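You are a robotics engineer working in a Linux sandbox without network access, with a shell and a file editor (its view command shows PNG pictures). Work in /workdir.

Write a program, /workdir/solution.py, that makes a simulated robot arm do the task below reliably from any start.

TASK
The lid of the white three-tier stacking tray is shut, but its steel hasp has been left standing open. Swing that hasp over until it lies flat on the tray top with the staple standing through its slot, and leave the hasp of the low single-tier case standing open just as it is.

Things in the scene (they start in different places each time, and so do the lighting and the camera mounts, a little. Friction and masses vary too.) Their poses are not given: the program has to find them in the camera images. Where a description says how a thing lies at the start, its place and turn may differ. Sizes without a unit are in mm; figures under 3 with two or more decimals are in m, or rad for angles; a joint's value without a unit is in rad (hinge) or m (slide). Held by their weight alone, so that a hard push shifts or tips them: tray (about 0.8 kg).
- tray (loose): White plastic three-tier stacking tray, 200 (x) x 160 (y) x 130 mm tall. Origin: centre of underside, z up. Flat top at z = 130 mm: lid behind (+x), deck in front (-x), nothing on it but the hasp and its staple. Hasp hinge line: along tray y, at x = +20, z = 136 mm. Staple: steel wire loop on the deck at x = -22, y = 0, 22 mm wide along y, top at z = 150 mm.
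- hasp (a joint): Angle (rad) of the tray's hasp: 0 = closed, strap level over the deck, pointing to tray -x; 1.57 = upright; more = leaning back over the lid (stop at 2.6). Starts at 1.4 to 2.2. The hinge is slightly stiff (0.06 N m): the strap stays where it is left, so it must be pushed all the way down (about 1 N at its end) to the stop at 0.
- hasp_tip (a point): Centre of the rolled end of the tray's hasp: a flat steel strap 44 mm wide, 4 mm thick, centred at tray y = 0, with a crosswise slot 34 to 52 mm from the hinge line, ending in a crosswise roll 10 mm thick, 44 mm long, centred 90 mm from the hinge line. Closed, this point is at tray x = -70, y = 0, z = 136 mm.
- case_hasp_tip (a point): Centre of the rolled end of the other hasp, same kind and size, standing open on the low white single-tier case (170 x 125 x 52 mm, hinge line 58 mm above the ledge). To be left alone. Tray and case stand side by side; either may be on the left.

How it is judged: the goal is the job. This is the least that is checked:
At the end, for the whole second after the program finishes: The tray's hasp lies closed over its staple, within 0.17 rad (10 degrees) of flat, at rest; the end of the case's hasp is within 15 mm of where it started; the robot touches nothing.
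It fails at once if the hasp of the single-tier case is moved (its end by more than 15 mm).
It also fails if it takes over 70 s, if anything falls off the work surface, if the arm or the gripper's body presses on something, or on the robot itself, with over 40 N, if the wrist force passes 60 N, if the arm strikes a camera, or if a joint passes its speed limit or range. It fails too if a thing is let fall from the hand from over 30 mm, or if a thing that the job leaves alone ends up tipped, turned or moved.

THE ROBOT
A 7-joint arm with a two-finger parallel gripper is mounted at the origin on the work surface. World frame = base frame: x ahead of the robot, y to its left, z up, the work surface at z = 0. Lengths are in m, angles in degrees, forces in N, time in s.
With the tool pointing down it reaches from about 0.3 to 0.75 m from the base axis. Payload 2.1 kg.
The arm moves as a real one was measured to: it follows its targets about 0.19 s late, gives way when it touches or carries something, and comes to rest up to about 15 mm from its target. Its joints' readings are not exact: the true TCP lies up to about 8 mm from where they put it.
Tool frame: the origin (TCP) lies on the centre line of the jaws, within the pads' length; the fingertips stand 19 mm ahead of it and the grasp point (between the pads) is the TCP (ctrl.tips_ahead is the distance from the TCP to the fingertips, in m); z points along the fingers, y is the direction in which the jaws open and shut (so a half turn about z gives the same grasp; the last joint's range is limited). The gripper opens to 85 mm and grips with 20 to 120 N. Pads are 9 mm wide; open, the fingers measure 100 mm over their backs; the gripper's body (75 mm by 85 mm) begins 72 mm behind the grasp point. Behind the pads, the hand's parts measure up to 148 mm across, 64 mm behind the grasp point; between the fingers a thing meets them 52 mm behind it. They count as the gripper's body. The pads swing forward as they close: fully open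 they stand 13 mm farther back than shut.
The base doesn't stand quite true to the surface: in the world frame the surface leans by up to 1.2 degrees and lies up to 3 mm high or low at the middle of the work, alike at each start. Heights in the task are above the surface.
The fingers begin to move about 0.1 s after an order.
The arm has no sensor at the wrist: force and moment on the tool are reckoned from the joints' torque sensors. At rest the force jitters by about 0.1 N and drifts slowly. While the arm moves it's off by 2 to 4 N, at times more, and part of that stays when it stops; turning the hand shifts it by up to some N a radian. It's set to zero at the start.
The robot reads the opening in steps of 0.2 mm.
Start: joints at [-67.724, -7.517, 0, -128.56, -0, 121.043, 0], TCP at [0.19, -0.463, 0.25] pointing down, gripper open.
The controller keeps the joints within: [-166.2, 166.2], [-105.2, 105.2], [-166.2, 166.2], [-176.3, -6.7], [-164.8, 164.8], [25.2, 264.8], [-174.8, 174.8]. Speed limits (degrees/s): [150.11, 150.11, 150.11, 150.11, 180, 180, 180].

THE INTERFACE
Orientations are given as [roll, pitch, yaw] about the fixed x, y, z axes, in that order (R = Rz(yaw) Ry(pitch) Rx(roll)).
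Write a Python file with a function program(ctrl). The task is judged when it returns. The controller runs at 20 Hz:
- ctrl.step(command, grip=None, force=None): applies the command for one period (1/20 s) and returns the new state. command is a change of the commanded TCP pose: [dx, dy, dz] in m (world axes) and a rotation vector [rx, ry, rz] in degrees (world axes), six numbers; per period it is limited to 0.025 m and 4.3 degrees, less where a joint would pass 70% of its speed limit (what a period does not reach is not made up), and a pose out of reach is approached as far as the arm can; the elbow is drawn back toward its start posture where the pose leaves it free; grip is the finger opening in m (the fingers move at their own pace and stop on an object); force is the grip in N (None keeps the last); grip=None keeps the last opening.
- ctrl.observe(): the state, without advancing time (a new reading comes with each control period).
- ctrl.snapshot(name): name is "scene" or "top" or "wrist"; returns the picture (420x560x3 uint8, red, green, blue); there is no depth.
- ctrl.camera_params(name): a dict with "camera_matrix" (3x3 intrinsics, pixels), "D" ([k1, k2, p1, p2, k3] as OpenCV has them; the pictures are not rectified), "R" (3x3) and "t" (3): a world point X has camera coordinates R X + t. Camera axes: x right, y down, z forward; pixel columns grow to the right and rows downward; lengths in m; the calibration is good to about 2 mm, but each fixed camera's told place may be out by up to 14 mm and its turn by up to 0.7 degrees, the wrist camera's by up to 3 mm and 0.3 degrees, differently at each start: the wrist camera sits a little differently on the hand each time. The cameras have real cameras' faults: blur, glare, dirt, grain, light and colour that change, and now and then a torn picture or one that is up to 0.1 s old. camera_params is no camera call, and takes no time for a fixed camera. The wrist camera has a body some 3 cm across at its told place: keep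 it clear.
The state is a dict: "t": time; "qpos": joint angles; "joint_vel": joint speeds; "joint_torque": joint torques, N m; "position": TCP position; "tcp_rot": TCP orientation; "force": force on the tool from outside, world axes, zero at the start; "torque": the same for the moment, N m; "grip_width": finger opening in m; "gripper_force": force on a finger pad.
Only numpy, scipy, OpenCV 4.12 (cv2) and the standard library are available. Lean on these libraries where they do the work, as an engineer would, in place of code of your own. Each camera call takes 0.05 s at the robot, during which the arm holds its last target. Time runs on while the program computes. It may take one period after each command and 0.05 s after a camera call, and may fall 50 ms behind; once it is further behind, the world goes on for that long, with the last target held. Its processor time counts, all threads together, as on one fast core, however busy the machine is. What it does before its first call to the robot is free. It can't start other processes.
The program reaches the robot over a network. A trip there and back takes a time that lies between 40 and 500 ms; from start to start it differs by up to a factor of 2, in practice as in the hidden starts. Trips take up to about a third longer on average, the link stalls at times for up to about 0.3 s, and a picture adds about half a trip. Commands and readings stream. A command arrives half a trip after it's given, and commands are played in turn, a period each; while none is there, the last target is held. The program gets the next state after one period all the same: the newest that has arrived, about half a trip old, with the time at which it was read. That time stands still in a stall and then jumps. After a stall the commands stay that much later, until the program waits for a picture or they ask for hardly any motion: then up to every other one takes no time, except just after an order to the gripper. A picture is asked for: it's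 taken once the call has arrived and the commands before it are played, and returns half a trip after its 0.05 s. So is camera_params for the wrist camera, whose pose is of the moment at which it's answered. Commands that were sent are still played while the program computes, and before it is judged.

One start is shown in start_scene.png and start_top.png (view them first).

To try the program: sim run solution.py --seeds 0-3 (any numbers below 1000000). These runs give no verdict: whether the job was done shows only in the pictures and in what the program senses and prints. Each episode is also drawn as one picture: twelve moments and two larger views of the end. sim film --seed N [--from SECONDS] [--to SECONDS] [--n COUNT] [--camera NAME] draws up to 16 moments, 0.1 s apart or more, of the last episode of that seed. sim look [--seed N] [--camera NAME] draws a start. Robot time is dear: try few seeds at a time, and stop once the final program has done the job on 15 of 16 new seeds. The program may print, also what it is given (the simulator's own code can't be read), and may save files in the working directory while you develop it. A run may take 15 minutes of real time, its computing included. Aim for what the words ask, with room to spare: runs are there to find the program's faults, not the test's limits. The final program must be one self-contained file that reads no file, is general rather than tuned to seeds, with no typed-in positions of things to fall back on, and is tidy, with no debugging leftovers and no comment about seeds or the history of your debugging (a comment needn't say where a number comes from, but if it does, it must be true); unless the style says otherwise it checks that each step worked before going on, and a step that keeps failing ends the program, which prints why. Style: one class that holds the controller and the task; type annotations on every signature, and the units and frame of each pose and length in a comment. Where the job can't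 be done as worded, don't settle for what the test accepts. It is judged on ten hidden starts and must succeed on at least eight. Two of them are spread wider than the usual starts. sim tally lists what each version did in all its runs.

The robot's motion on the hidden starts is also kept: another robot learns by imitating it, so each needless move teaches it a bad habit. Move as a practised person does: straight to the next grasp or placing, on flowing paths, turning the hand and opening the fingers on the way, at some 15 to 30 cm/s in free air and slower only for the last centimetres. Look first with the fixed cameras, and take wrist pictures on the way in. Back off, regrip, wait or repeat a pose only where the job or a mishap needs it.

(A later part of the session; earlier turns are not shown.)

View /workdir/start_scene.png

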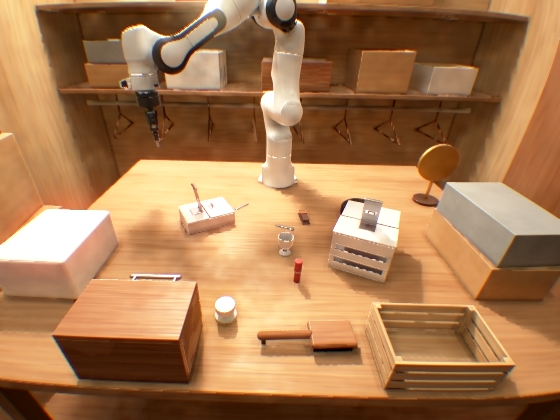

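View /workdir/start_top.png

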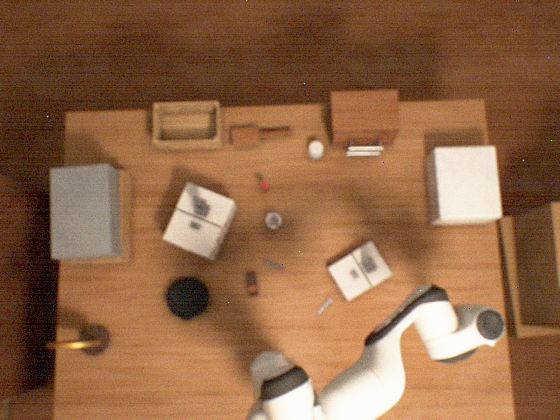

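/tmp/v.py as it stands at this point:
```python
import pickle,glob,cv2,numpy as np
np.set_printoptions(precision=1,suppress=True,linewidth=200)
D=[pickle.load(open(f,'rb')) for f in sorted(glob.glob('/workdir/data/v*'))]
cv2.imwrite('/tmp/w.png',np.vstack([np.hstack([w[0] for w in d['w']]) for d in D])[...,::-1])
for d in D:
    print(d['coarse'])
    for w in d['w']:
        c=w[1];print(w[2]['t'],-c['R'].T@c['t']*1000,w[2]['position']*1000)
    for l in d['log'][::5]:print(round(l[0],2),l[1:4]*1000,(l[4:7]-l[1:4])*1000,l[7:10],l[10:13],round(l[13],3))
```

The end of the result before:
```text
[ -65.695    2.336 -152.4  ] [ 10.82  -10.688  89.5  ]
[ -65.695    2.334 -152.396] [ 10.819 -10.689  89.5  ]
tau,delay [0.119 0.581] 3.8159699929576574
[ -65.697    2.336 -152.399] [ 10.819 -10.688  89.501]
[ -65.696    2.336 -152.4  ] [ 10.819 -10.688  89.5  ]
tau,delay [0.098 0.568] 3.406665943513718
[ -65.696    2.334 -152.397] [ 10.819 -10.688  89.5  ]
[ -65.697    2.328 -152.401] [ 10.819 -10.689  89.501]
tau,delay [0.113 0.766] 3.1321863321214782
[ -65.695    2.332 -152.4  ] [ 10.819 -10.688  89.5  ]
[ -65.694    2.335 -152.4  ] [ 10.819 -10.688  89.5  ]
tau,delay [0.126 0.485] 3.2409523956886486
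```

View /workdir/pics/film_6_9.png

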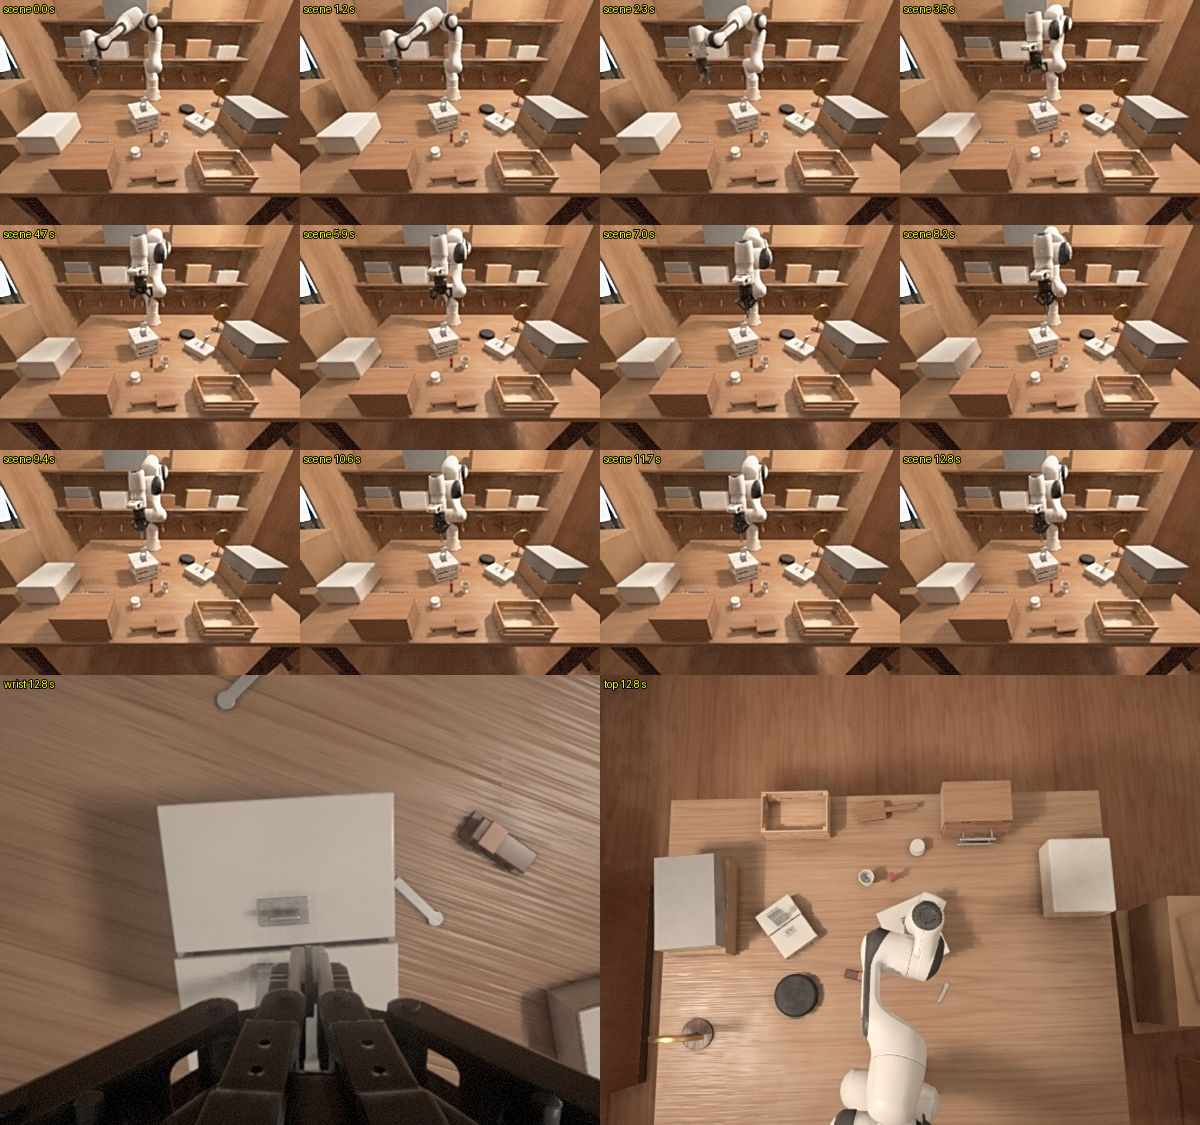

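```bash
cd /workdir; cat > solution.py <<'E'
"""Close the hasp of the three-tier tray with one sweep of the shut fingertips.

The top camera finds the tray, a wrist picture on the way in gives its exact pose and the
hasp's angle, and the fingertips drop behind the hasp and follow it round its hinge.

Units: m, rad, N, s, unless a comment says otherwise.
World frame: the robot's base. Tray frame: centre of the underside, x toward the lid, z up.
A tray pose is [x, y, z, yaw] of the tray frame in the world frame.
A hand pose is [x, y, z, yaw, lean]: the TCP in the world frame, the turn of the downward tool
about world z, and the angle by which the fingers are swung out, away from the base axis.
A camera is a dict as given by ctrl.camera_params (world frame to pixels).
"""
from typing import Any

import cv2
import numpy as np
from scipy.ndimage import gaussian_filter1d, maximum_filter
from scipy.optimize import least_squares
from scipy.spatial.transform import Rotation


class StepFailed(Exception):
    """A step of the task did not work; the message says why."""


class HaspCloser:
    # Tray and hasp (m, tray frame).
    HALF_X, HALF_Y, TOP_Z = 0.100, 0.080, 0.130
    HINGE = np.array([0.020, 0.0, 0.136])
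    SEAM_X = 0.008                       # the dark gap between deck and lid
    # The strap (m, measured from the hinge line or from the strap's centre lines).
    STRAP_HALF_WIDTH, STRAP_HALF_THICKNESS = 0.022, 0.002
    SLOT_ENDS = (0.034, 0.052)
    ROLL_CENTRE, ROLL_RADIUS = 0.090, 0.005
    PUSH_RADIUS = 0.072                  # fingertips ride between the slot and the roll
    OPEN_STOP, CLOSED_ANGLE = 2.6, 0.12  # rad

    # Hand (m).
    PAD_HALF_WIDTH = 0.0045
    OPEN, SHUT = 0.085, 0.0
    VIEW_DISTANCE = 0.345                # wrist camera to the tray top, along its axis
    VIEW_AIM = np.array([0.010, 0.0, TOP_Z])  # tray frame

    # Motion.
    PERIOD = 0.05                        # s
    TRAVEL, NEAR, PUSH, LAND, CREEP = 0.28, 0.18, 0.11, 0.045, 0.012  # m/s
    TURN_RATE = 1.0                      # rad/s
    SEATED_FORCE, BLOCKED_FORCE = 4.5, 12.0  # N
    PRESS_DEPTH, MAX_PRESS_DEPTH = 0.006, 0.022  # m, target below the closed strap's face
    ATTEMPTS = 3

    def __init__(self, ctrl: Any) -> None:
        self.ctrl = ctrl
        self.wrist = ctrl.camera_params("wrist")
        self.state = ctrl.observe()
        # The wrist camera's mount: tool frame to camera frame (m).
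        self.mount_r = self.wrist["R"] @ self.tool_rotation().as_matrix()
        self.mount_t = self.wrist["R"] @ self.state["position"] + self.wrist["t"]
        # The last commanded hand pose.
        self.hand = np.r_[self.state["position"], np.radians(self.state["tcp_rot"][2]), 0.0]

    # ------------------------------------------------------------------ geometry

    @staticmethod
    def to_world(tray: np.ndarray, points: np.ndarray) -> np.ndarray:
        """Points (m, tray frame) in the world frame, for a tray pose."""
        return points @ Rotation.from_euler("z", tray[3]).as_matrix().T + tray[:3]

    @staticmethod
    def project(camera: dict, points: np.ndarray) -> np.ndarray:
        """Pixels [column, row] of points (m, world frame); the lenses distort only radially."""
        local = points @ camera["R"].T + camera["t"]
        ray = local[..., :2] / local[..., 2:]
        r2 = np.sum(ray ** 2, axis=-1, keepdims=True)
        k1, k2, _, _, k3 = camera["D"]
        matrix = camera["camera_matrix"]
        return ray * (1 + r2 * (k1 + r2 * (k2 + r2 * k3))) * np.diag(matrix)[:2] + matrix[:2, 2]

    @staticmethod
    def hand_rotation(hand: np.ndarray) -> Rotation:
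        """The tool's orientation (world frame) at a hand pose."""
        tangent = np.array([hand[1], -hand[0], 0.0]) / np.hypot(hand[0], hand[1])
        return Rotation.from_rotvec(hand[4] * tangent) * Rotation.from_euler("xz", [np.pi, hand[3]])

    @staticmethod
    def hand_pose(position: np.ndarray, yaw: float) -> np.ndarray:
        """The hand pose for a TCP position (m, world frame); it leans only where reach needs it."""
        stretch = np.hypot(position[0], position[1]) + 0.35 * (position[2] - 0.25)
        return np.r_[position, yaw, np.clip(3.2 * (stretch - 0.72), 0.0, 0.45)]

    def tool_rotation(self) -> Rotation:
        """The measured orientation of the tool (world frame)."""
        return Rotation.from_euler("xyz", self.state["tcp_rot"], degrees=True)

    def view_pose(self, tray: np.ndarray) -> np.ndarray:
        """The hand pose that shows the tray top to the wrist camera, jaws along the hinge."""
        aim = self.to_world(tray, self.VIEW_AIM)
        bearing = np.arctan2(aim[1], aim[0])
        yaw = bearing + (tray[3] - bearing + np.pi / 2) % np.pi - np.pi / 2
        aim_in_tool = self.mount_r.T @ (np.array([0.0, 0.0, self.VIEW_DISTANCE]) - self.mount_t)
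        hand = self.hand_pose(aim, yaw)
        for _ in range(8):  # lean and position depend on each other
            position = aim - self.hand_rotation(hand).apply(aim_in_tool)
            hand = (hand + self.hand_pose(position, yaw)) / 2
        return hand

    def push_point(self, angle: float) -> np.ndarray:
        """The TCP (m, tray frame) at which the downward fingers touch the hasp from behind."""
        if angle >= np.pi / 2:  # the side of the pads bears on the roll
            x = self.ROLL_RADIUS - self.ROLL_CENTRE * np.cos(angle) + self.PAD_HALF_WIDTH
            z = self.ROLL_CENTRE * np.sin(angle)
        else:                   # the fingertips bear on the strap
            x = (self.ROLL_RADIUS + self.PAD_HALF_WIDTH) * np.sin(angle) - self.PUSH_RADIUS * np.cos(angle)
            z = (self.PUSH_RADIUS * np.sin(angle) + self.STRAP_HALF_THICKNESS * np.cos(angle)
                 + self.ctrl.tips_ahead)
        return self.HINGE + [x, 0.0, z]

    # -------------------------------------------------------------------- vision

    @staticmethod
    def sample(image: np.ndarray, pixels: np.ndarray) -> np.ndarray:
        """Image values at a 2-D array of pixels [column, row]."""
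        return cv2.remap(image, pixels.astype(np.float32), None, cv2.INTER_LINEAR,
                         borderMode=cv2.BORDER_REPLICATE)

    @staticmethod
    def whiteness(picture: np.ndarray) -> np.ndarray:
        """The blue channel, in which white plastic stands out best from wood."""
        return cv2.GaussianBlur(picture[..., 2].astype(np.float32), (0, 0), 0.7)

    def top_plane(self, low: np.ndarray, high: np.ndarray, cell: float) -> np.ndarray:
        """A grid of points (m, world frame) at the tray top's height, between corners [x, y]."""
        axes = np.arange(low[0], high[0], cell), np.arange(low[1], high[1], cell), [self.TOP_Z]
        return np.stack(np.meshgrid(*axes, indexing="ij"), axis=-1)[:, :, 0]

    def outline_scores(self, picture: np.ndarray, camera: dict, grid: np.ndarray,
                       yaws: np.ndarray) -> np.ndarray:
        """How well (0 to 1) a bright rectangle like the tray top fits at each yaw and grid point."""
        cell = grid[1, 0, 0] - grid[0, 0, 0]  # m
        plan = cv2.GaussianBlur(self.sample(self.whiteness(picture), self.project(camera, grid)), (0, 0), 1.2)
        gradient = np.stack(np.gradient(plan), axis=-1)
        size = np.linalg.norm(gradient, axis=-1, keepdims=True)
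        gradient /= size + 2 * np.median(size) + 0.05
        reach = int(self.HALF_X / cell) + 1
        scores = np.zeros((len(yaws), *plan.shape), np.float32)
        for score, yaw in zip(scores, yaws):
            ex, ey = np.array([np.cos(yaw), np.sin(yaw)]), np.array([-np.sin(yaw), np.cos(yaw)])
            for normal, side in ((ex, ey * self.HALF_Y), (ey, ex * self.HALF_X)):
                line = np.zeros((2 * reach + 1, 2 * reach + 1), np.float32)
                taps = np.rint(reach + np.outer(np.linspace(-0.92, 0.92, 60), side) / cell).astype(int)
                np.add.at(line, tuple(taps.T), 1 / len(taps))
                slope = gradient @ normal.astype(np.float32)
                edge = cv2.filter2D(slope * np.abs(slope), -1, line)
                offset = normal * (self.HALF_X + self.HALF_Y - np.linalg.norm(side)) / cell
                for sign in (1, -1):
                    support = np.sqrt(np.maximum(cv2.dilate(-sign * edge, np.ones((3, 3))), 0))
                    shift = np.c_[np.eye(2), -sign * offset[::-1]]
                    score += cv2.warpAffine(support, shift, plan.shape[::-1]) / 4
        return scores ** 2

    @staticmethod
    def best_pose(scores: np.ndarray, grid: np.ndarray, yaws: np.ndarray) -> np.ndarray:
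        """The tray pose with the highest outline score."""
        k, i, j = np.unravel_index(scores.argmax(), scores.shape)
        return np.r_[grid[i, j, :2], 0.0, yaws[k]]

    def find_tray(self) -> np.ndarray:
        """A rough tray pose from the fixed cameras, up to a half turn."""
        grid = self.top_plane(np.array([0.08, -0.64]), np.array([0.96, 0.64]), 0.004)
        yaws = np.radians(np.arange(-88, 92, 4))
        radius = np.hypot(grid[..., 0], grid[..., 1])
        in_reach = (radius > 0.28) & (radius < 0.82)

        def scores_from(name: str) -> np.ndarray:
            return in_reach * self.outline_scores(self.ctrl.snapshot(name), self.ctrl.camera_params(name),
                                                  grid, yaws)

        scores = scores_from("top")
        if scores.max() < 0.65:  # a poor picture: take another, and let the scene camera weigh in
            scores = np.maximum(scores, scores_from("top"))
            if scores.max() < 0.25:
                raise StepFailed("the top camera does not show the tray")
            scores *= maximum_filter(scores_from("scene"), (3, 21, 21), mode="wrap")
        return self.best_pose(scores, grid, yaws)

    def wrist_picture(self) -> tuple[np.ndarray, dict]:
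        """A picture from the resting wrist, and the camera that took it."""
        picture = self.ctrl.snapshot("wrist")
        self.state = self.ctrl.observe()
        rotation = self.mount_r @ self.tool_rotation().as_matrix().T
        return picture, {**self.wrist, "R": rotation, "t": self.mount_t - rotation @ self.state["position"]}

    def fit_outline(self, picture: np.ndarray, camera: dict, tray: np.ndarray, last_row: int) -> np.ndarray:
        """Refine a tray pose on the edges of the top that lie above a row of the wrist picture."""
        image = self.whiteness(picture)
        normals = np.repeat([[1.0, 0, 0], [-1.0, 0, 0], [0, 1.0, 0], [0, -1.0, 0]], 30, axis=0)
        along = np.tile(np.linspace(-0.93, 0.93, 30), 4)[:, None] * np.abs(normals[:, [1, 0, 2]])
        rim = (normals + along) * [self.HALF_X, self.HALF_Y, 0.0] + [0.0, 0.0, self.TOP_Z]  # m, tray frame
        pixels = self.project(camera, self.to_world(tray, rim))
        seen = np.all((pixels > 4) & (pixels < [image.shape[1] - 4, last_row]), axis=1)
        rim, normals = rim[seen], normals[seen]
        if len(rim) < 50:
            raise StepFailed("too little of the tray is in the wrist picture")
        for span in (12, 5):  # pixels searched to either side of the outline
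            pixels = self.project(camera, self.to_world(tray, rim))
            outward = self.project(camera, self.to_world(tray, rim + 0.001 * normals)) - pixels
            outward /= np.linalg.norm(outward, axis=1, keepdims=True)
            steps = np.arange(-span, span + 0.1, 0.25)
            profiles = self.sample(image, pixels[:, None] + steps[:, None] * outward[:, None])
            fall = -gaussian_filter1d(profiles, 3, axis=1, order=1)
            edges = pixels + steps[fall.argmax(axis=1), None] * outward

            def misfit(pose: np.ndarray) -> np.ndarray:
                return np.sum((self.project(camera, self.to_world(pose, rim)) - edges) * outward, axis=1)

            fit = least_squares(misfit, tray, loss="cauchy", x_scale=[1, 1, 3, 10])
            tray = fit.x
        if np.mean(np.abs(fit.fun) < 2.0) < 0.7 or abs(tray[2]) > 0.025:
            raise StepFailed("the outline in the wrist picture does not fit the tray")
        return tray

    def face_lid(self, picture: np.ndarray, camera: dict, tray: np.ndarray) -> np.ndarray:
        """The tray pose or its half turn, whichever puts the seam on the dark line."""
        xs = self.SEAM_X + np.linspace(-0.005, 0.005, 21)
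        ys = np.outer([-1, 1], np.linspace(0.035, 0.070, 12)).ravel()
        band = np.stack(np.meshgrid(xs, ys, [self.TOP_Z], indexing="ij"), axis=-1)[:, :, 0]  # m, tray frame
        image = self.whiteness(picture)

        def seam_depth(pose: np.ndarray) -> float:
            return np.median(np.ptp(self.sample(image, self.project(camera, self.to_world(pose, band))), axis=0))

        return max((tray, tray + [0.0, 0.0, 0.0, np.pi]), key=seam_depth)

    def hasp_scores(self, picture: np.ndarray, camera: dict, tray: np.ndarray,
                    angles: np.ndarray) -> np.ndarray:
        """How well (0 to 1) the strap's end, sides and slot lie on picture edges at each hasp angle."""
        grey = cv2.GaussianBlur(picture.astype(np.float32).mean(axis=2), (0, 0), 0.9)
        gradient = np.dstack(np.gradient(grey)[::-1])
        size = np.linalg.norm(gradient, axis=2, keepdims=True)
        gradient /= size + 2 * np.median(size) + 1.0
        eye = Rotation.from_euler("z", -tray[3]).apply(-camera["R"].T @ camera["t"] - tray[:3])  # m, tray frame
        half = np.array([0.0, self.STRAP_HALF_WIDTH, 0.0])
        fractions = np.linspace(0.05, 0.95, 24)[:, None]
        scores = []
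        for angle in angles:
            strap = np.array([-np.cos(angle), 0.0, np.sin(angle)])
            roll = self.HINGE + self.ROLL_CENTRE * strap
            across = np.cross(roll - eye, half)
            across *= np.sign(across @ strap) * self.ROLL_RADIUS / np.linalg.norm(across)
            end = roll + across  # the roll's outline, as the camera sees it
            middle = self.HINGE + self.SLOT_ENDS[0] * strap
            lines = [(end - half, end + half), (middle - half, end - half), (middle + half, end + half)]
            lines += [(self.HINGE + r * strap - half / 2, self.HINGE + r * strap + half / 2)
                      for r in self.SLOT_ENDS]
            ends = self.project(camera, self.to_world(tray, np.array(lines)))
            course = ends[:, 1] - ends[:, 0]
            normals = course[:, ::-1] * [1, -1] / np.linalg.norm(course, axis=1, keepdims=True)
            points = ends[:, :1] + fractions * course[:, None]
            support = np.max([np.abs(np.einsum("lpk,lk->l", self.sample(gradient, points + slack * normals[:, None]),
                                               normals)) for slack in (-1.0, 0.0, 1.0)], axis=0) / len(fractions)
            scores.append(support @ [0.4, 0.22, 0.22, 0.08, 0.08])
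        return np.array(scores)

    def measure(self, rough: np.ndarray) -> tuple[np.ndarray, float]:
        """The exact tray pose and the hasp's angle, seen between the open fingers."""
        picture, camera = self.wrist_picture()
        grid = self.top_plane(rough[:2] - 0.2, rough[:2] + 0.2, 0.003)
        yaws = rough[3] + np.radians(np.arange(-12, 13, 2))
        tray = self.best_pose(self.outline_scores(picture, camera, grid, yaws), grid, yaws)
        tray = self.face_lid(picture, camera, self.fit_outline(picture, camera, tray, last_row=350))
        angles = np.arange(0.0, self.OPEN_STOP + 0.01, 0.02)
        scores = self.hasp_scores(picture, camera, tray, angles)
        if scores.max() < 0.35:
            raise StepFailed("the hasp cannot be made out in the wrist picture")
        return tray, angles[scores.argmax()]

    def looks_closed(self, tray: np.ndarray) -> bool:
        """Whether the hasp lies flat, seen past the shut fingers."""
        picture, camera = self.wrist_picture()
        tray = self.fit_outline(picture, camera, tray, last_row=280)
        angles = np.arange(0.0, 1.2, 0.02)
        scores = self.hasp_scores(picture, camera, tray, angles)
        return scores.max() > 0.45 and angles[scores.argmax()] <= self.CLOSED_ANGLE

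    # -------------------------------------------------------------------- motion

    def command(self, hand: np.ndarray, grip: float | None = None) -> None:
        """Command a hand pose, and a finger opening (m), for one period."""
        turn = self.hand_rotation(hand) * self.hand_rotation(self.hand).inv()
        self.state = self.ctrl.step(np.r_[hand[:3] - self.hand[:3], turn.as_rotvec(degrees=True)], grip=grip)
        self.hand = hand

    def plan(self, legs: list[tuple[np.ndarray, float]], blend: float) -> np.ndarray:
        """Hand poses, one a period, through legs of (hand pose, m/s), rounded over `blend` seconds."""
        poses = np.array([self.hand] + [pose for pose, _ in legs])
        moves = np.diff(poses, axis=0)
        durations = np.maximum(np.linalg.norm(moves[:, :3], axis=1) / [speed for _, speed in legs],
                               np.abs(moves[:, 3]) / self.TURN_RATE)
        times = np.r_[0.0, np.cumsum(durations)]
        ticks = np.arange(-2 * blend, times[-1] + 2 * blend + self.PERIOD, self.PERIOD)
        path = np.column_stack([np.interp(ticks, times, column) for column in poses.T])
        return gaussian_filter1d(path, blend / self.PERIOD, axis=0, mode="nearest", truncate=2.0)

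    def go_to_view(self, legs: list[tuple[np.ndarray, float]], blend: float, grip: float | None = None) -> None:
        """Run through the legs and let the lagging arm come to rest for a picture."""
        for hand in self.plan(legs, blend):
            self.command(hand, grip)
        for _ in range(5):
            self.command(self.hand)

    def approach(self, tray: np.ndarray) -> None:
        """Swing over to the view pose on a curve that keeps its distance from the base."""
        ends = np.array([self.hand, self.view_pose(tray)])
        radii, bearings = np.hypot(ends[:, 0], ends[:, 1]), np.arctan2(ends[:, 1], ends[:, 0])
        legs = []
        for share in np.linspace(0.1, 1.0, 10):
            weights = np.array([1 - share, share])
            hand = weights @ ends
            bearing = weights @ bearings
            on_arc = (weights @ radii) * np.array([np.cos(bearing), np.sin(bearing)])
            hand[:2] = (hand[:2] + on_arc) / 2
            legs.append((hand, self.TRAVEL))
        self.go_to_view(legs, blend=0.2, grip=self.OPEN)

    def sweep(self, tray: np.ndarray, angle: float) -> bool:
        """Drop behind the hasp, push it round and press it home; true if it met its stop there."""
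        yaw = self.view_pose(tray)[3]
        up = np.array([0.0, 0.0, 1.0])
        entry = self.push_point(angle + 0.1) + [0.016 * np.sin(min(angle, np.pi / 2)), 0.0, 0.0]  # m, tray frame
        closed = self.push_point(0.0)                                                            # m, tray frame
        route = [(entry + 0.055 * up, self.NEAR), (entry, self.PUSH)]
        route += [(self.push_point(a), self.PUSH if a > 0.15 else self.LAND) for a in np.arange(angle, 0.0, -0.1)]
        route += [(closed - self.PRESS_DEPTH * up, self.LAND)]
        legs = [(self.hand_pose(self.to_world(tray, point), yaw), speed) for point, speed in route]
        closed_z = self.to_world(tray, closed)[2]  # m, world frame
        free_force = self.state["force"]           # N, world frame

        for hand in self.plan(legs, blend=0.1):
            self.command(hand, self.SHUT)
            if np.linalg.norm(self.state["force"] - free_force) > self.BLOCKED_FORCE:
                return self.state["position"][2] < closed_z + 0.008
        while self.hand[2] > closed_z - self.MAX_PRESS_DEPTH:
            self.command(self.hand - [0.0, 0.0, self.CREEP * self.PERIOD, 0.0, 0.0])
            if self.state["force"][2] - free_force[2] > self.SEATED_FORCE:
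                return self.state["position"][2] < closed_z + 0.008
        return False

    def withdraw(self, tray: np.ndarray) -> None:
        """Lift straight off the hasp and rise to the view pose."""
        view = self.view_pose(tray)
        lifted = self.hand.copy()
        lifted[2] = min(self.hand[2] + 0.06, view[2])
        self.go_to_view([(lifted, self.NEAR), (view, self.TRAVEL)], blend=0.15)

    # ---------------------------------------------------------------------- task

    def run(self) -> None:
        """Close the hasp and check it; a step that fails is tried again from a fresh look."""
        tray, reason = None, ""
        for _ in range(self.ATTEMPTS):
            try:
                if tray is None:
                    tray = self.find_tray()
                self.approach(tray)
                tray, angle = self.measure(tray)
                if angle <= self.CLOSED_ANGLE:
                    print("The hasp lies closed.")
                    return
                seated = self.sweep(tray, angle)
                self.withdraw(tray)
                if not seated:
                    raise StepFailed("the fingertips did not meet the hasp's stop at the expected height")
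                if not self.looks_closed(tray):
                    raise StepFailed("the hasp does not look flat after the push")
                print("The hasp lies closed.")
                return
            except StepFailed as failure:
                reason = str(failure)
                print(f"Attempt failed: {reason}.")
        print(f"Giving up after {self.ATTEMPTS} attempts: {reason}.")


def program(ctrl: Any) -> None:
    HaspCloser(ctrl).run()
E
cat > /tmp/off.py <<'E'
import sys,pickle,glob,cv2,numpy as np,time
sys.path.insert(0,'/workdir')
from solution import HaspCloser as H
np.set_printoptions(precision=4,suppress=True,linewidth=200)
h=H.__new__(H);L=[]
for f in sorted(glob.glob('/workdir/data/v*')):
    d=pickle.load(open(f,'rb'));im,cam,_=d['w'][1]
    h.wrist_picture=lambda:(im,cam)
    t=time.time();tray,a=h.measure(np.r_[d['coarse'][0][:2],0,d['coarse'][1]]);print(tray,a,d['coarse'],time.time()-t)
    A=np.arange(0,2.61,.02);s=h.hasp_scores(im,cam,tray,A);print(s.max(),s[abs(A-a)>.15].max(),A[(s*(abs(A-a)>.15)).argmax()])
    print(h.fit_outline(*d['w'][2][:2],tray,280)-tray, h.hasp_scores(*d['w'][2][:2],tray,A[:7]).max())
    xs=np.arange(-.02,.02,.001);P=np.stack(np.meshgrid(xs,[-.06,.06],[.13],indexing='ij'),-1)[:,:,0]
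    print('seam',xs[h.sample(h.whiteness(im),h.project(cam,h.to_world(tray,P))).argmin(0)])
E
python3 /tmp/off.py
```

```text
[ 0.3881 -0.2376  0.0048  0.0424] 1.22 (array([ 0.388, -0.236,  0.13 ]), np.float64(0.0)) 0.08381462097167969
0.6032652699021359 0.525488945167972 1.84
[ 0.0008  0.0014 -0.0014 -0.0034] 0.14109440779721613
seam [0.006 0.005]
[ 0.451  -0.0884  0.0025  0.3921] 1.76 (array([ 0.46 , -0.072,  0.13 ]), np.float64(0.3490658503988659)) 0.07509827613830566
0.6357132666997503 0.5833796901591453 1.26
[ 0.0003  0.0015 -0.0005 -0.0025] 0.13779059252596554
seam [0.006 0.005]
[ 0.4029 -0.271   0.0047 -0.6052] 2.1 (array([ 0.4  , -0.256,  0.13 ]), np.float64(-0.6283185307179586)) 0.0733790397644043
0.6860972519934784 0.576170095345268 1.16
[-0.0027  0.0037 -0.003  -0.0089] 0.11135682691878235
seam [0.005 0.005]
Traceback (most recent call last):
  File "/tmp/off.py", line 9, in <module>
    t=time.time();tray,a=h.measure(np.r_[d['coarse'][0][:2],0,d['coarse'][1]]);print(tray,a,d['coarse'],time.time()-t)
                         ~~~~~~~~~^^^^^^^^^^^^^^^^^^^^^^^^^^^^^^^^^^^^^^^^^^^^
  File "/workdir/solution.py", line 270, in measure
    tray = self.face_lid(picture, camera, self.fit_outline(picture, camera, tray, last_row=350))
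                                          ~~~~~~~~~~~~~~~~^^^^^^^^^^^^^^^^^^^^^^^^^^^^^^^^^^^^^
  File "/workdir/solution.py", line 219, in fit_outline
    raise StepFailed("the outline in the wrist picture does not fit the tray")
solution.StepFailed: the outline in the wrist picture does not fit the tray
```

```bash
cd /workdir; cat > /tmp/o2.py <<'E'
import sys,pickle,glob,cv2,numpy as np,time
sys.path.insert(0,'/workdir')
import solution
from solution import HaspCloser as H
np.set_printoptions(precision=3,suppress=True,linewidth=200)
ls=solution.least_squares
last=[]
def spy(*a,**k):
    r=ls(*a,**k);last.append(r);return r
solution.least_squares=spy
h=H.__new__(H);L=[]
for f in sorted(glob.glob('/workdir/data/v*')):
    d=pickle.load(open(f,'rb'));im,cam,_=d['w'][1]
    h.wrist_picture=lambda:(im,cam)
    try:h.measure(np.r_[d['coarse'][0][:2],0,d['coarse'][1]])
    except Exception as e:print(e,last[-2].fun.round(1),last[-1].fun.round(1))
    tray=last[-1].x;print(tray,np.abs(last[-1].fun).mean())
    big=cv2.resize(im[...,::-1],None,fx=3,fy=3,interpolation=cv2.INTER_CUBIC)
    P=lambda p:(h.project(cam,h.to_world(tray,np.array(p)))*3+1).round().astype(int)
    cv2.polylines(big,[P([[.1,.08,.13],[.1,-.08,.13],[-.1,-.08,.13],[-.1,.08,.13]])],True,(0,200,0))
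    for a in np.arange(1.2,2.3,.2):
        r=h.HINGE+.09*np.array([-np.cos(a),0,np.sin(a)])
        for y in(-.022,.022):cv2.circle(big,tuple(P(r+[0,y,0])),2,(0,0,255),-1)
    L.append(big[60:1080,480:1260])
cv2.imwrite('/tmp/w.png',np.vstack([np.hstack(L[:2]),np.hstack(L[2:])]))
E
python3 /tmp/o2.py
```

View /tmp/w.png

```text
[ 0.388 -0.238  0.005  0.042] 0.8585385024247536
[ 0.451 -0.088  0.003  0.392] 0.8381144388077535
[ 0.403 -0.271  0.005 -0.605] 1.0232339726013862
the outline in the wrist picture does not fit the tray [ 0.   0.   0.   0.   0.  -0.  -0.   0.2  0.2  0.2  0.2 -7.3 -7.6 -7.6 -7.6 -7.6 -7.6 -7.6 -7.9 -7.6 -7.6 -7.6  5.3 -0.2 -0.2 -0.2 -0.4 -0.2 -0.2 -0.2  0.4 -0.1 -0.1  0.2  0.2 -0.3  0.5  0.2  0.2
  0.  -0.2  0.  -0.2  0.3 -0.4 -0.2 -0.2 -0.2 -0.1 -0.1 -0.4 -0.4 -0.1 -0.1 -0.1 -0.1 -0.6 -0.  -0.  -0.   1.1  0.8  0.6  0.4  0.6  0.6  0.4  0.2  0.2  0.4 -0.1 -0.  -0.3  0.2 -0.   1.2 -2.5 -2.7
  2.   2.3  2.3 -1.2 -2.2 -2.9 -2.9 -2.9 -3.1 -3.1 -2.9 -3.1  3.5  3.5  3.2  2.9  2.9  2.9  2.6  2.6  2.6  2.9  2.8  2.8  2.6  2.5  2.5  3.   0.  -0.3 -0.3 -0.  -0.3 -0.3 -0.1 -0.1 -0.4 -0.4 -0.4
 -0.4 -0.7 -0.7] [-0.2 -0.2 -0.2 -0.2 -0.2 -0.2 -0.2  0.1  0.1  0.1  0.1 -4.7  4.1  4.3  4.3  4.3  4.1  3.9  3.6  4.9  4.1  4.9  3.6 -0.4 -0.4 -0.4 -0.4 -0.3 -0.3 -0.3  0.6  0.1  0.1  0.3  0.3  0.1  0.5  0.3  0.3
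  0.   0.   0.  -0.2  0.3 -0.2 -0.2 -0.3 -0.3 -0.  -0.3 -0.3 -0.3 -0.3 -0.3 -0.  -0.  -0.6 -0.3 -0.1 -0.1  0.8  0.8  0.6  0.3  0.3  0.5  0.3  0.   0.   0.   0.  -0.3 -0.3 -0.5 -0.   0.5 -2.8 -2.8
  1.7  1.9  1.9  0.4 -2.3 -3.1 -3.1 -3.1 -3.3 -3.3 -3.3 -3.4  3.   3.   3.   2.8  2.6  2.6  2.3  2.3  2.3  2.4  2.6  2.6  2.4  2.4  2.1  2.6 -0.1 -0.3 -0.6 -0.3 -0.6 -0.3 -0.3 -0.3 -0.3 -0.5 -0.5
 -0.5 -0.8 -0.8]
[ 0.355  0.336  0.    -0.558] 1.2561070229299864
```

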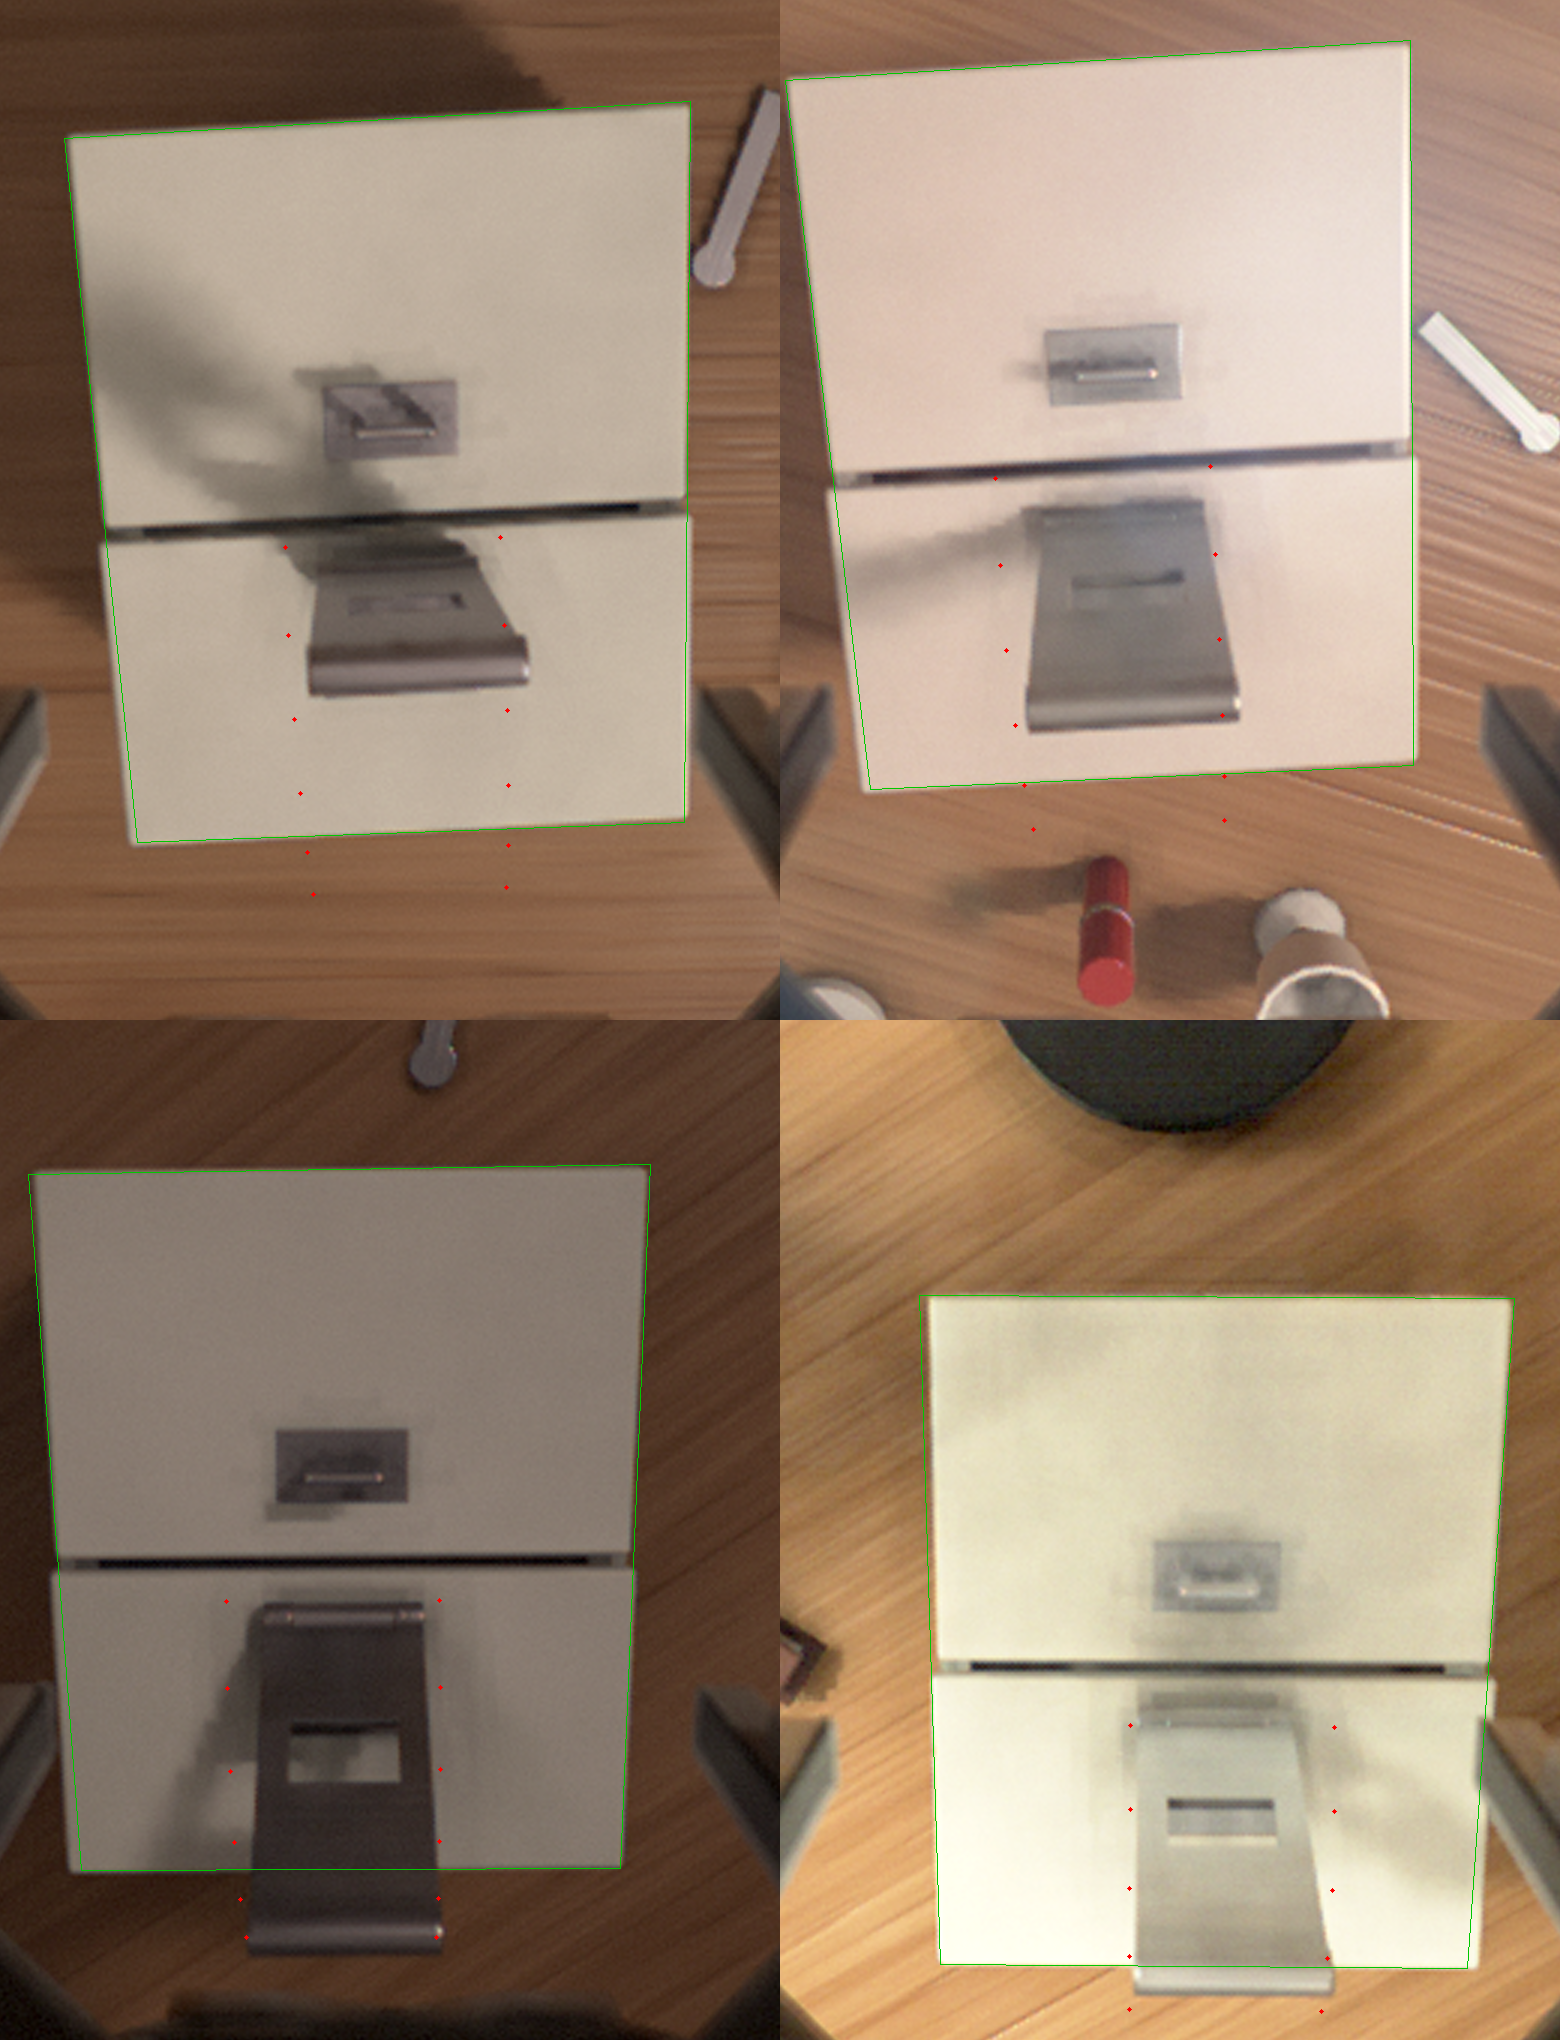

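```bash
cd /workdir; cat > /tmp/o3.py <<'E'
import sys,pickle,glob,cv2,numpy as np,time
sys.path.insert(0,'/workdir')
from solution import *
H=HaspCloser
np.set_printoptions(precision=2,suppress=True,linewidth=200)
h=H.__new__(H)
T=[[0.388,-0.238,0.005,0.042],[0.451,-0.088,0.003,0.392],[0.403,-0.271,0.005,-0.605],[0.355,0.336,0.,-0.558]]
def W(p,P):return (P-[0,0,.13])@Rotation.from_euler('xyz',[p[4],p[5],p[3]]).as_matrix().T+p[:3]+[0,0,.13]
for f,t in zip(sorted(glob.glob('/workdir/data/v*')),T):
    d=pickle.load(open(f,'rb'));im,cam,_=d['w'][1]
    for ch in (2,1):
        img=cv2.GaussianBlur(im[...,ch].astype(np.float32),(0,0),.7)
        def model(w,fx):
            P=[];N=[]
            for s in(1,-1):
                for x in np.linspace(-.093,0,20):P.append([x,s*w,.13]);N.append([0,s,0])
                for x in np.linspace(.014,.093,16):P.append([x,s*.08,.13]);N.append([0,s,0])
            for y in np.linspace(-.072,.072,30):
                P.append([-fx,y,.13]);N.append([-1,0,0])
                if abs(y)>.038:P.append([.1,y,.13]);N.append([1,0,0])
            return np.array(P),np.array(N)
        v=np.r_[t,0,0,.078]
        for it in range(3):
            P,N=model(v[6],.1-(.08-v[6]));px=h.project(cam,W(v,P));o=h.project(cam,W(v,P+.001*N))-px;o/=np.linalg.norm(o,axis=1,keepdims=True)
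            st=np.arange(-6,6.01,.1);pr=h.sample(img,px[:,None]+st[:,None]*o[:,None]);e=px+st[(-gaussian_filter1d(pr,7,axis=1,order=1)).argmax(1),None]*o
            r=least_squares(lambda v:((h.project(cam,W(v,model(v[6],.1-(.08-v[6]))[0]))-e)*o).sum(1),v,loss='cauchy',f_scale=.5);v=r.x
        xs=np.arange(-.04,.03,.00025);g=h.sample(img,h.project(cam,W(v,np.stack(np.meshgrid(xs,[-.06,.06,.0145],[.13],indexing='ij'),-1)[:,:,0])))
        gg=np.gradient(g[:,2]);m=xs<-.005
        print(v[:3]*1000,np.degrees(v[3:6]),v[6]*1000,np.median(abs(r.fun)).round(2),'seam',xs[g.argmin(0)[:2]]*1000,'plate',xs[gg[m].argmin()]*1000,xs[gg[m].argmax()]*1000)
E
python3 /tmp/o3.py
```

```text
[ 386.12 -237.83   12.89] [ 2.13 -0.02  1.12] 77.54940866861392 0.2 seam [6.5 5. ] plate -32.24999999999999 -11.499999999999975
[ 386.28 -237.86   12.35] [2.12 0.14 0.93] 77.7157414952732 0.19 seam [6.25 4.75] plate -31.749999999999993 -11.499999999999975
[448.9  -87.36  11.77] [22.22 -4.97  1.38] 77.44421250092577 0.18 seam [4.75 6.  ] plate -31.749999999999993 -11.499999999999975
[448.87 -87.28  11.71] [22.26 -5.2   1.27] 77.42597486712637 0.11 seam [4.5 6. ] plate -31.499999999999993 -11.499999999999975
[ 400.75 -269.17   12.35] [-35.17  -1.7    1.09] 77.2186188973367 0.19 seam [5.75 6.  ] plate -31.249999999999993 -10.999999999999975
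[ 400.68 -269.15   12.3 ] [-35.22  -1.66   1.12] 77.18218996557063 0.15 seam [5.75 6.  ] plate -31.249999999999993 -10.749999999999975
[352.14 338.65   6.72] [-31.81   0.44   0.46] 77.21559349152388 0.18 seam [6. 6.] plate -31.499999999999993 -9.999999999999973
[352.17 338.69   6.65] [-31.84   0.15   0.38] 77.21900953489049 0.22 seam [5.75 6.  ] plate -30.749999999999993 -10.499999999999975
```

```bash
cd /workdir; cat > /tmp/o4.py <<'E'
exec(open('/tmp/o3.py').read().split('for f,t in')[0])
T=[[.3861,-.2378,.0125,np.radians(2.1)],[.4489,-.0873,.0117,np.radians(22.2)],[.4007,-.2692,.0123,np.radians(-35.2)],[.3521,.3387,.0067,np.radians(-31.8)]]
for f,t in zip(sorted(glob.glob('/workdir/data/v*')),T):
  d=pickle.load(open(f,'rb'))
  for k in (1,2):
    im,cam,_=d['w'][k];img=cv2.GaussianBlur(im[...,1].astype(np.float32),(0,0),.7);t=np.array(t);out=''
    st=np.arange(-.006,.006,.0001)
    for n,(ax,c,rg,sg) in dict(front=(0,-.0975,(-.07,.07),1),seam=(0,.004,(-.065,.065),-1),back=(0,.1,(-.07,.07),-1),dl=(1,.0775,(-.09,0),-1),dr=(1,-.0775,(-.09,0),1),ll=(1,.08,(.015,.09),-1),lr=(1,-.08,(.015,.09),1)).items():
        if k==2 and n in('back','ll','lr'):continue
        u=np.linspace(*rg,40)
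        if n in('seam','back'):u=u[abs(u)>.035]
        P=np.zeros((len(u),len(st),3));P[...,2]=.13;P[...,ax]=c+st;P[...,1-ax]=u[:,None]
        g=gaussian_filter1d(h.sample(img,h.project(cam,h.to_world(t,P))),6,axis=1,order=1);e=c+st[(sg*g).argmax(1)]
        r=least_squares(lambda v:(v[0]+v[1]*(u-u.mean())-e)*1000,[np.median(e),0],loss='cauchy',f_scale=.3).x
        out+=f' {n} {r[0]*1000:.1f} {np.degrees(r[1])*(1 if ax else -1):.2f} |'
    print(out)
E
python3 /tmp/o4.py
```

```text
 front -97.5 -0.19 | seam 3.8 0.55 | back 97.8 1.16 | dl 77.8 0.16 | dr -78.0 -0.13 | ll 79.9 0.21 | lr -79.8 0.18 |
 front -97.4 0.10 | seam 3.0 0.97 | dl 79.0 0.31 | dr -75.9 -0.02 |
 front -97.6 -0.24 | seam 3.1 0.56 | back 96.8 1.01 | dl 76.0 0.03 | dr -79.4 -0.03 | ll 78.2 -0.06 | lr -81.4 0.33 |
 front -97.5 0.10 | seam 2.9 0.87 | dl 77.1 0.20 | dr -77.5 0.10 |
 front -97.2 -0.04 | seam 4.0 0.44 | back 98.7 0.93 | dl 77.0 0.33 | dr -78.0 -0.51 | ll 79.5 0.41 | lr -80.5 -0.34 |
 front -102.2 0.04 | seam 2.4 0.71 | dl 78.7 0.49 | dr -75.5 -0.43 |
 front -97.1 0.08 | seam 4.3 -0.09 | back 99.5 -0.12 | dl 77.5 0.44 | dr -77.2 -0.51 | ll 80.0 0.50 | lr -80.0 -0.56 |
 front -100.9 -0.06 | seam -0.1 0.04 | dl 79.0 0.61 | dr -75.1 -0.12 |
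```

```bash
cd /workdir; sed -e 's/s\*w,.13/s*.08,.13/; s/\[x,s\*.08,.13\]);N.append(\[0,s,0\])$/&/' /tmp/o3.py > /tmp/o5.py; python3 - <<'E'
s=open('/tmp/o3.py').read()
s=s.replace("P.append([x,s*.08,.13])","P.append([x,s*W_,.13])").replace("[x,s*w,.13]","[x,s*.08,.13]").replace("W_","w").replace("[-fx,y","[-.1,y").replace("[.1,y,.13]","[fx,y,.13]").replace(".1-(.08-v[6])","v[7]").replace("0,0,.078]","0,0,.082,.102]").replace("v[6]*1000","v[6:]*1000").replace("f_scale=.5","f_scale=.7,x_scale='jac'")
open('/tmp/o5.py','w').write(s)
E
python3 /tmp/o5.py
```

```text
[ 388.01 -237.12    4.06] [ 2.18 -2.12 -0.5 ] [81.88 99.94] 0.11 seam [6.   5.75] plate -32.74999999999999 -11.499999999999975
[ 388.04 -237.07    4.12] [ 2.16 -2.16 -0.55] [81.76 99.78] 0.09 seam [5.5  5.75] plate -31.999999999999993 -11.499999999999975
[450.83 -87.97   1.79] [22.2  -2.13 -0.07] [ 82.04 100.19] 0.07 seam [5.75 5.75] plate -31.999999999999993 -10.999999999999975
[450.86 -88.     1.36] [22.23 -2.08  0.08] [ 82.17 100.44] 0.08 seam [5.5  5.75] plate -31.999999999999993 -10.999999999999975
[ 402.71 -270.83    3.05] [-35.12  -1.78  -1.8 ] [81.79 99.74] 0.09 seam [5.75 6.  ] plate -31.749999999999993 -10.999999999999975
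[ 402.65 -270.85    2.85] [-35.15  -1.65  -1.71] [81.82 99.86] 0.05 seam [6. 6.] plate -31.749999999999993 -10.999999999999975
[355.4  337.44  -3.65] [-31.93   0.2   -1.7 ] [ 82.04 100.56] 0.13 seam [6. 6.] plate -32.49999999999999 -10.499999999999975
[355.44 337.48  -3.5 ] [-31.95  -0.11  -1.87] [ 81.99 100.36] 0.08 seam [5.75 6.  ] plate -31.749999999999993 -11.249999999999975
```

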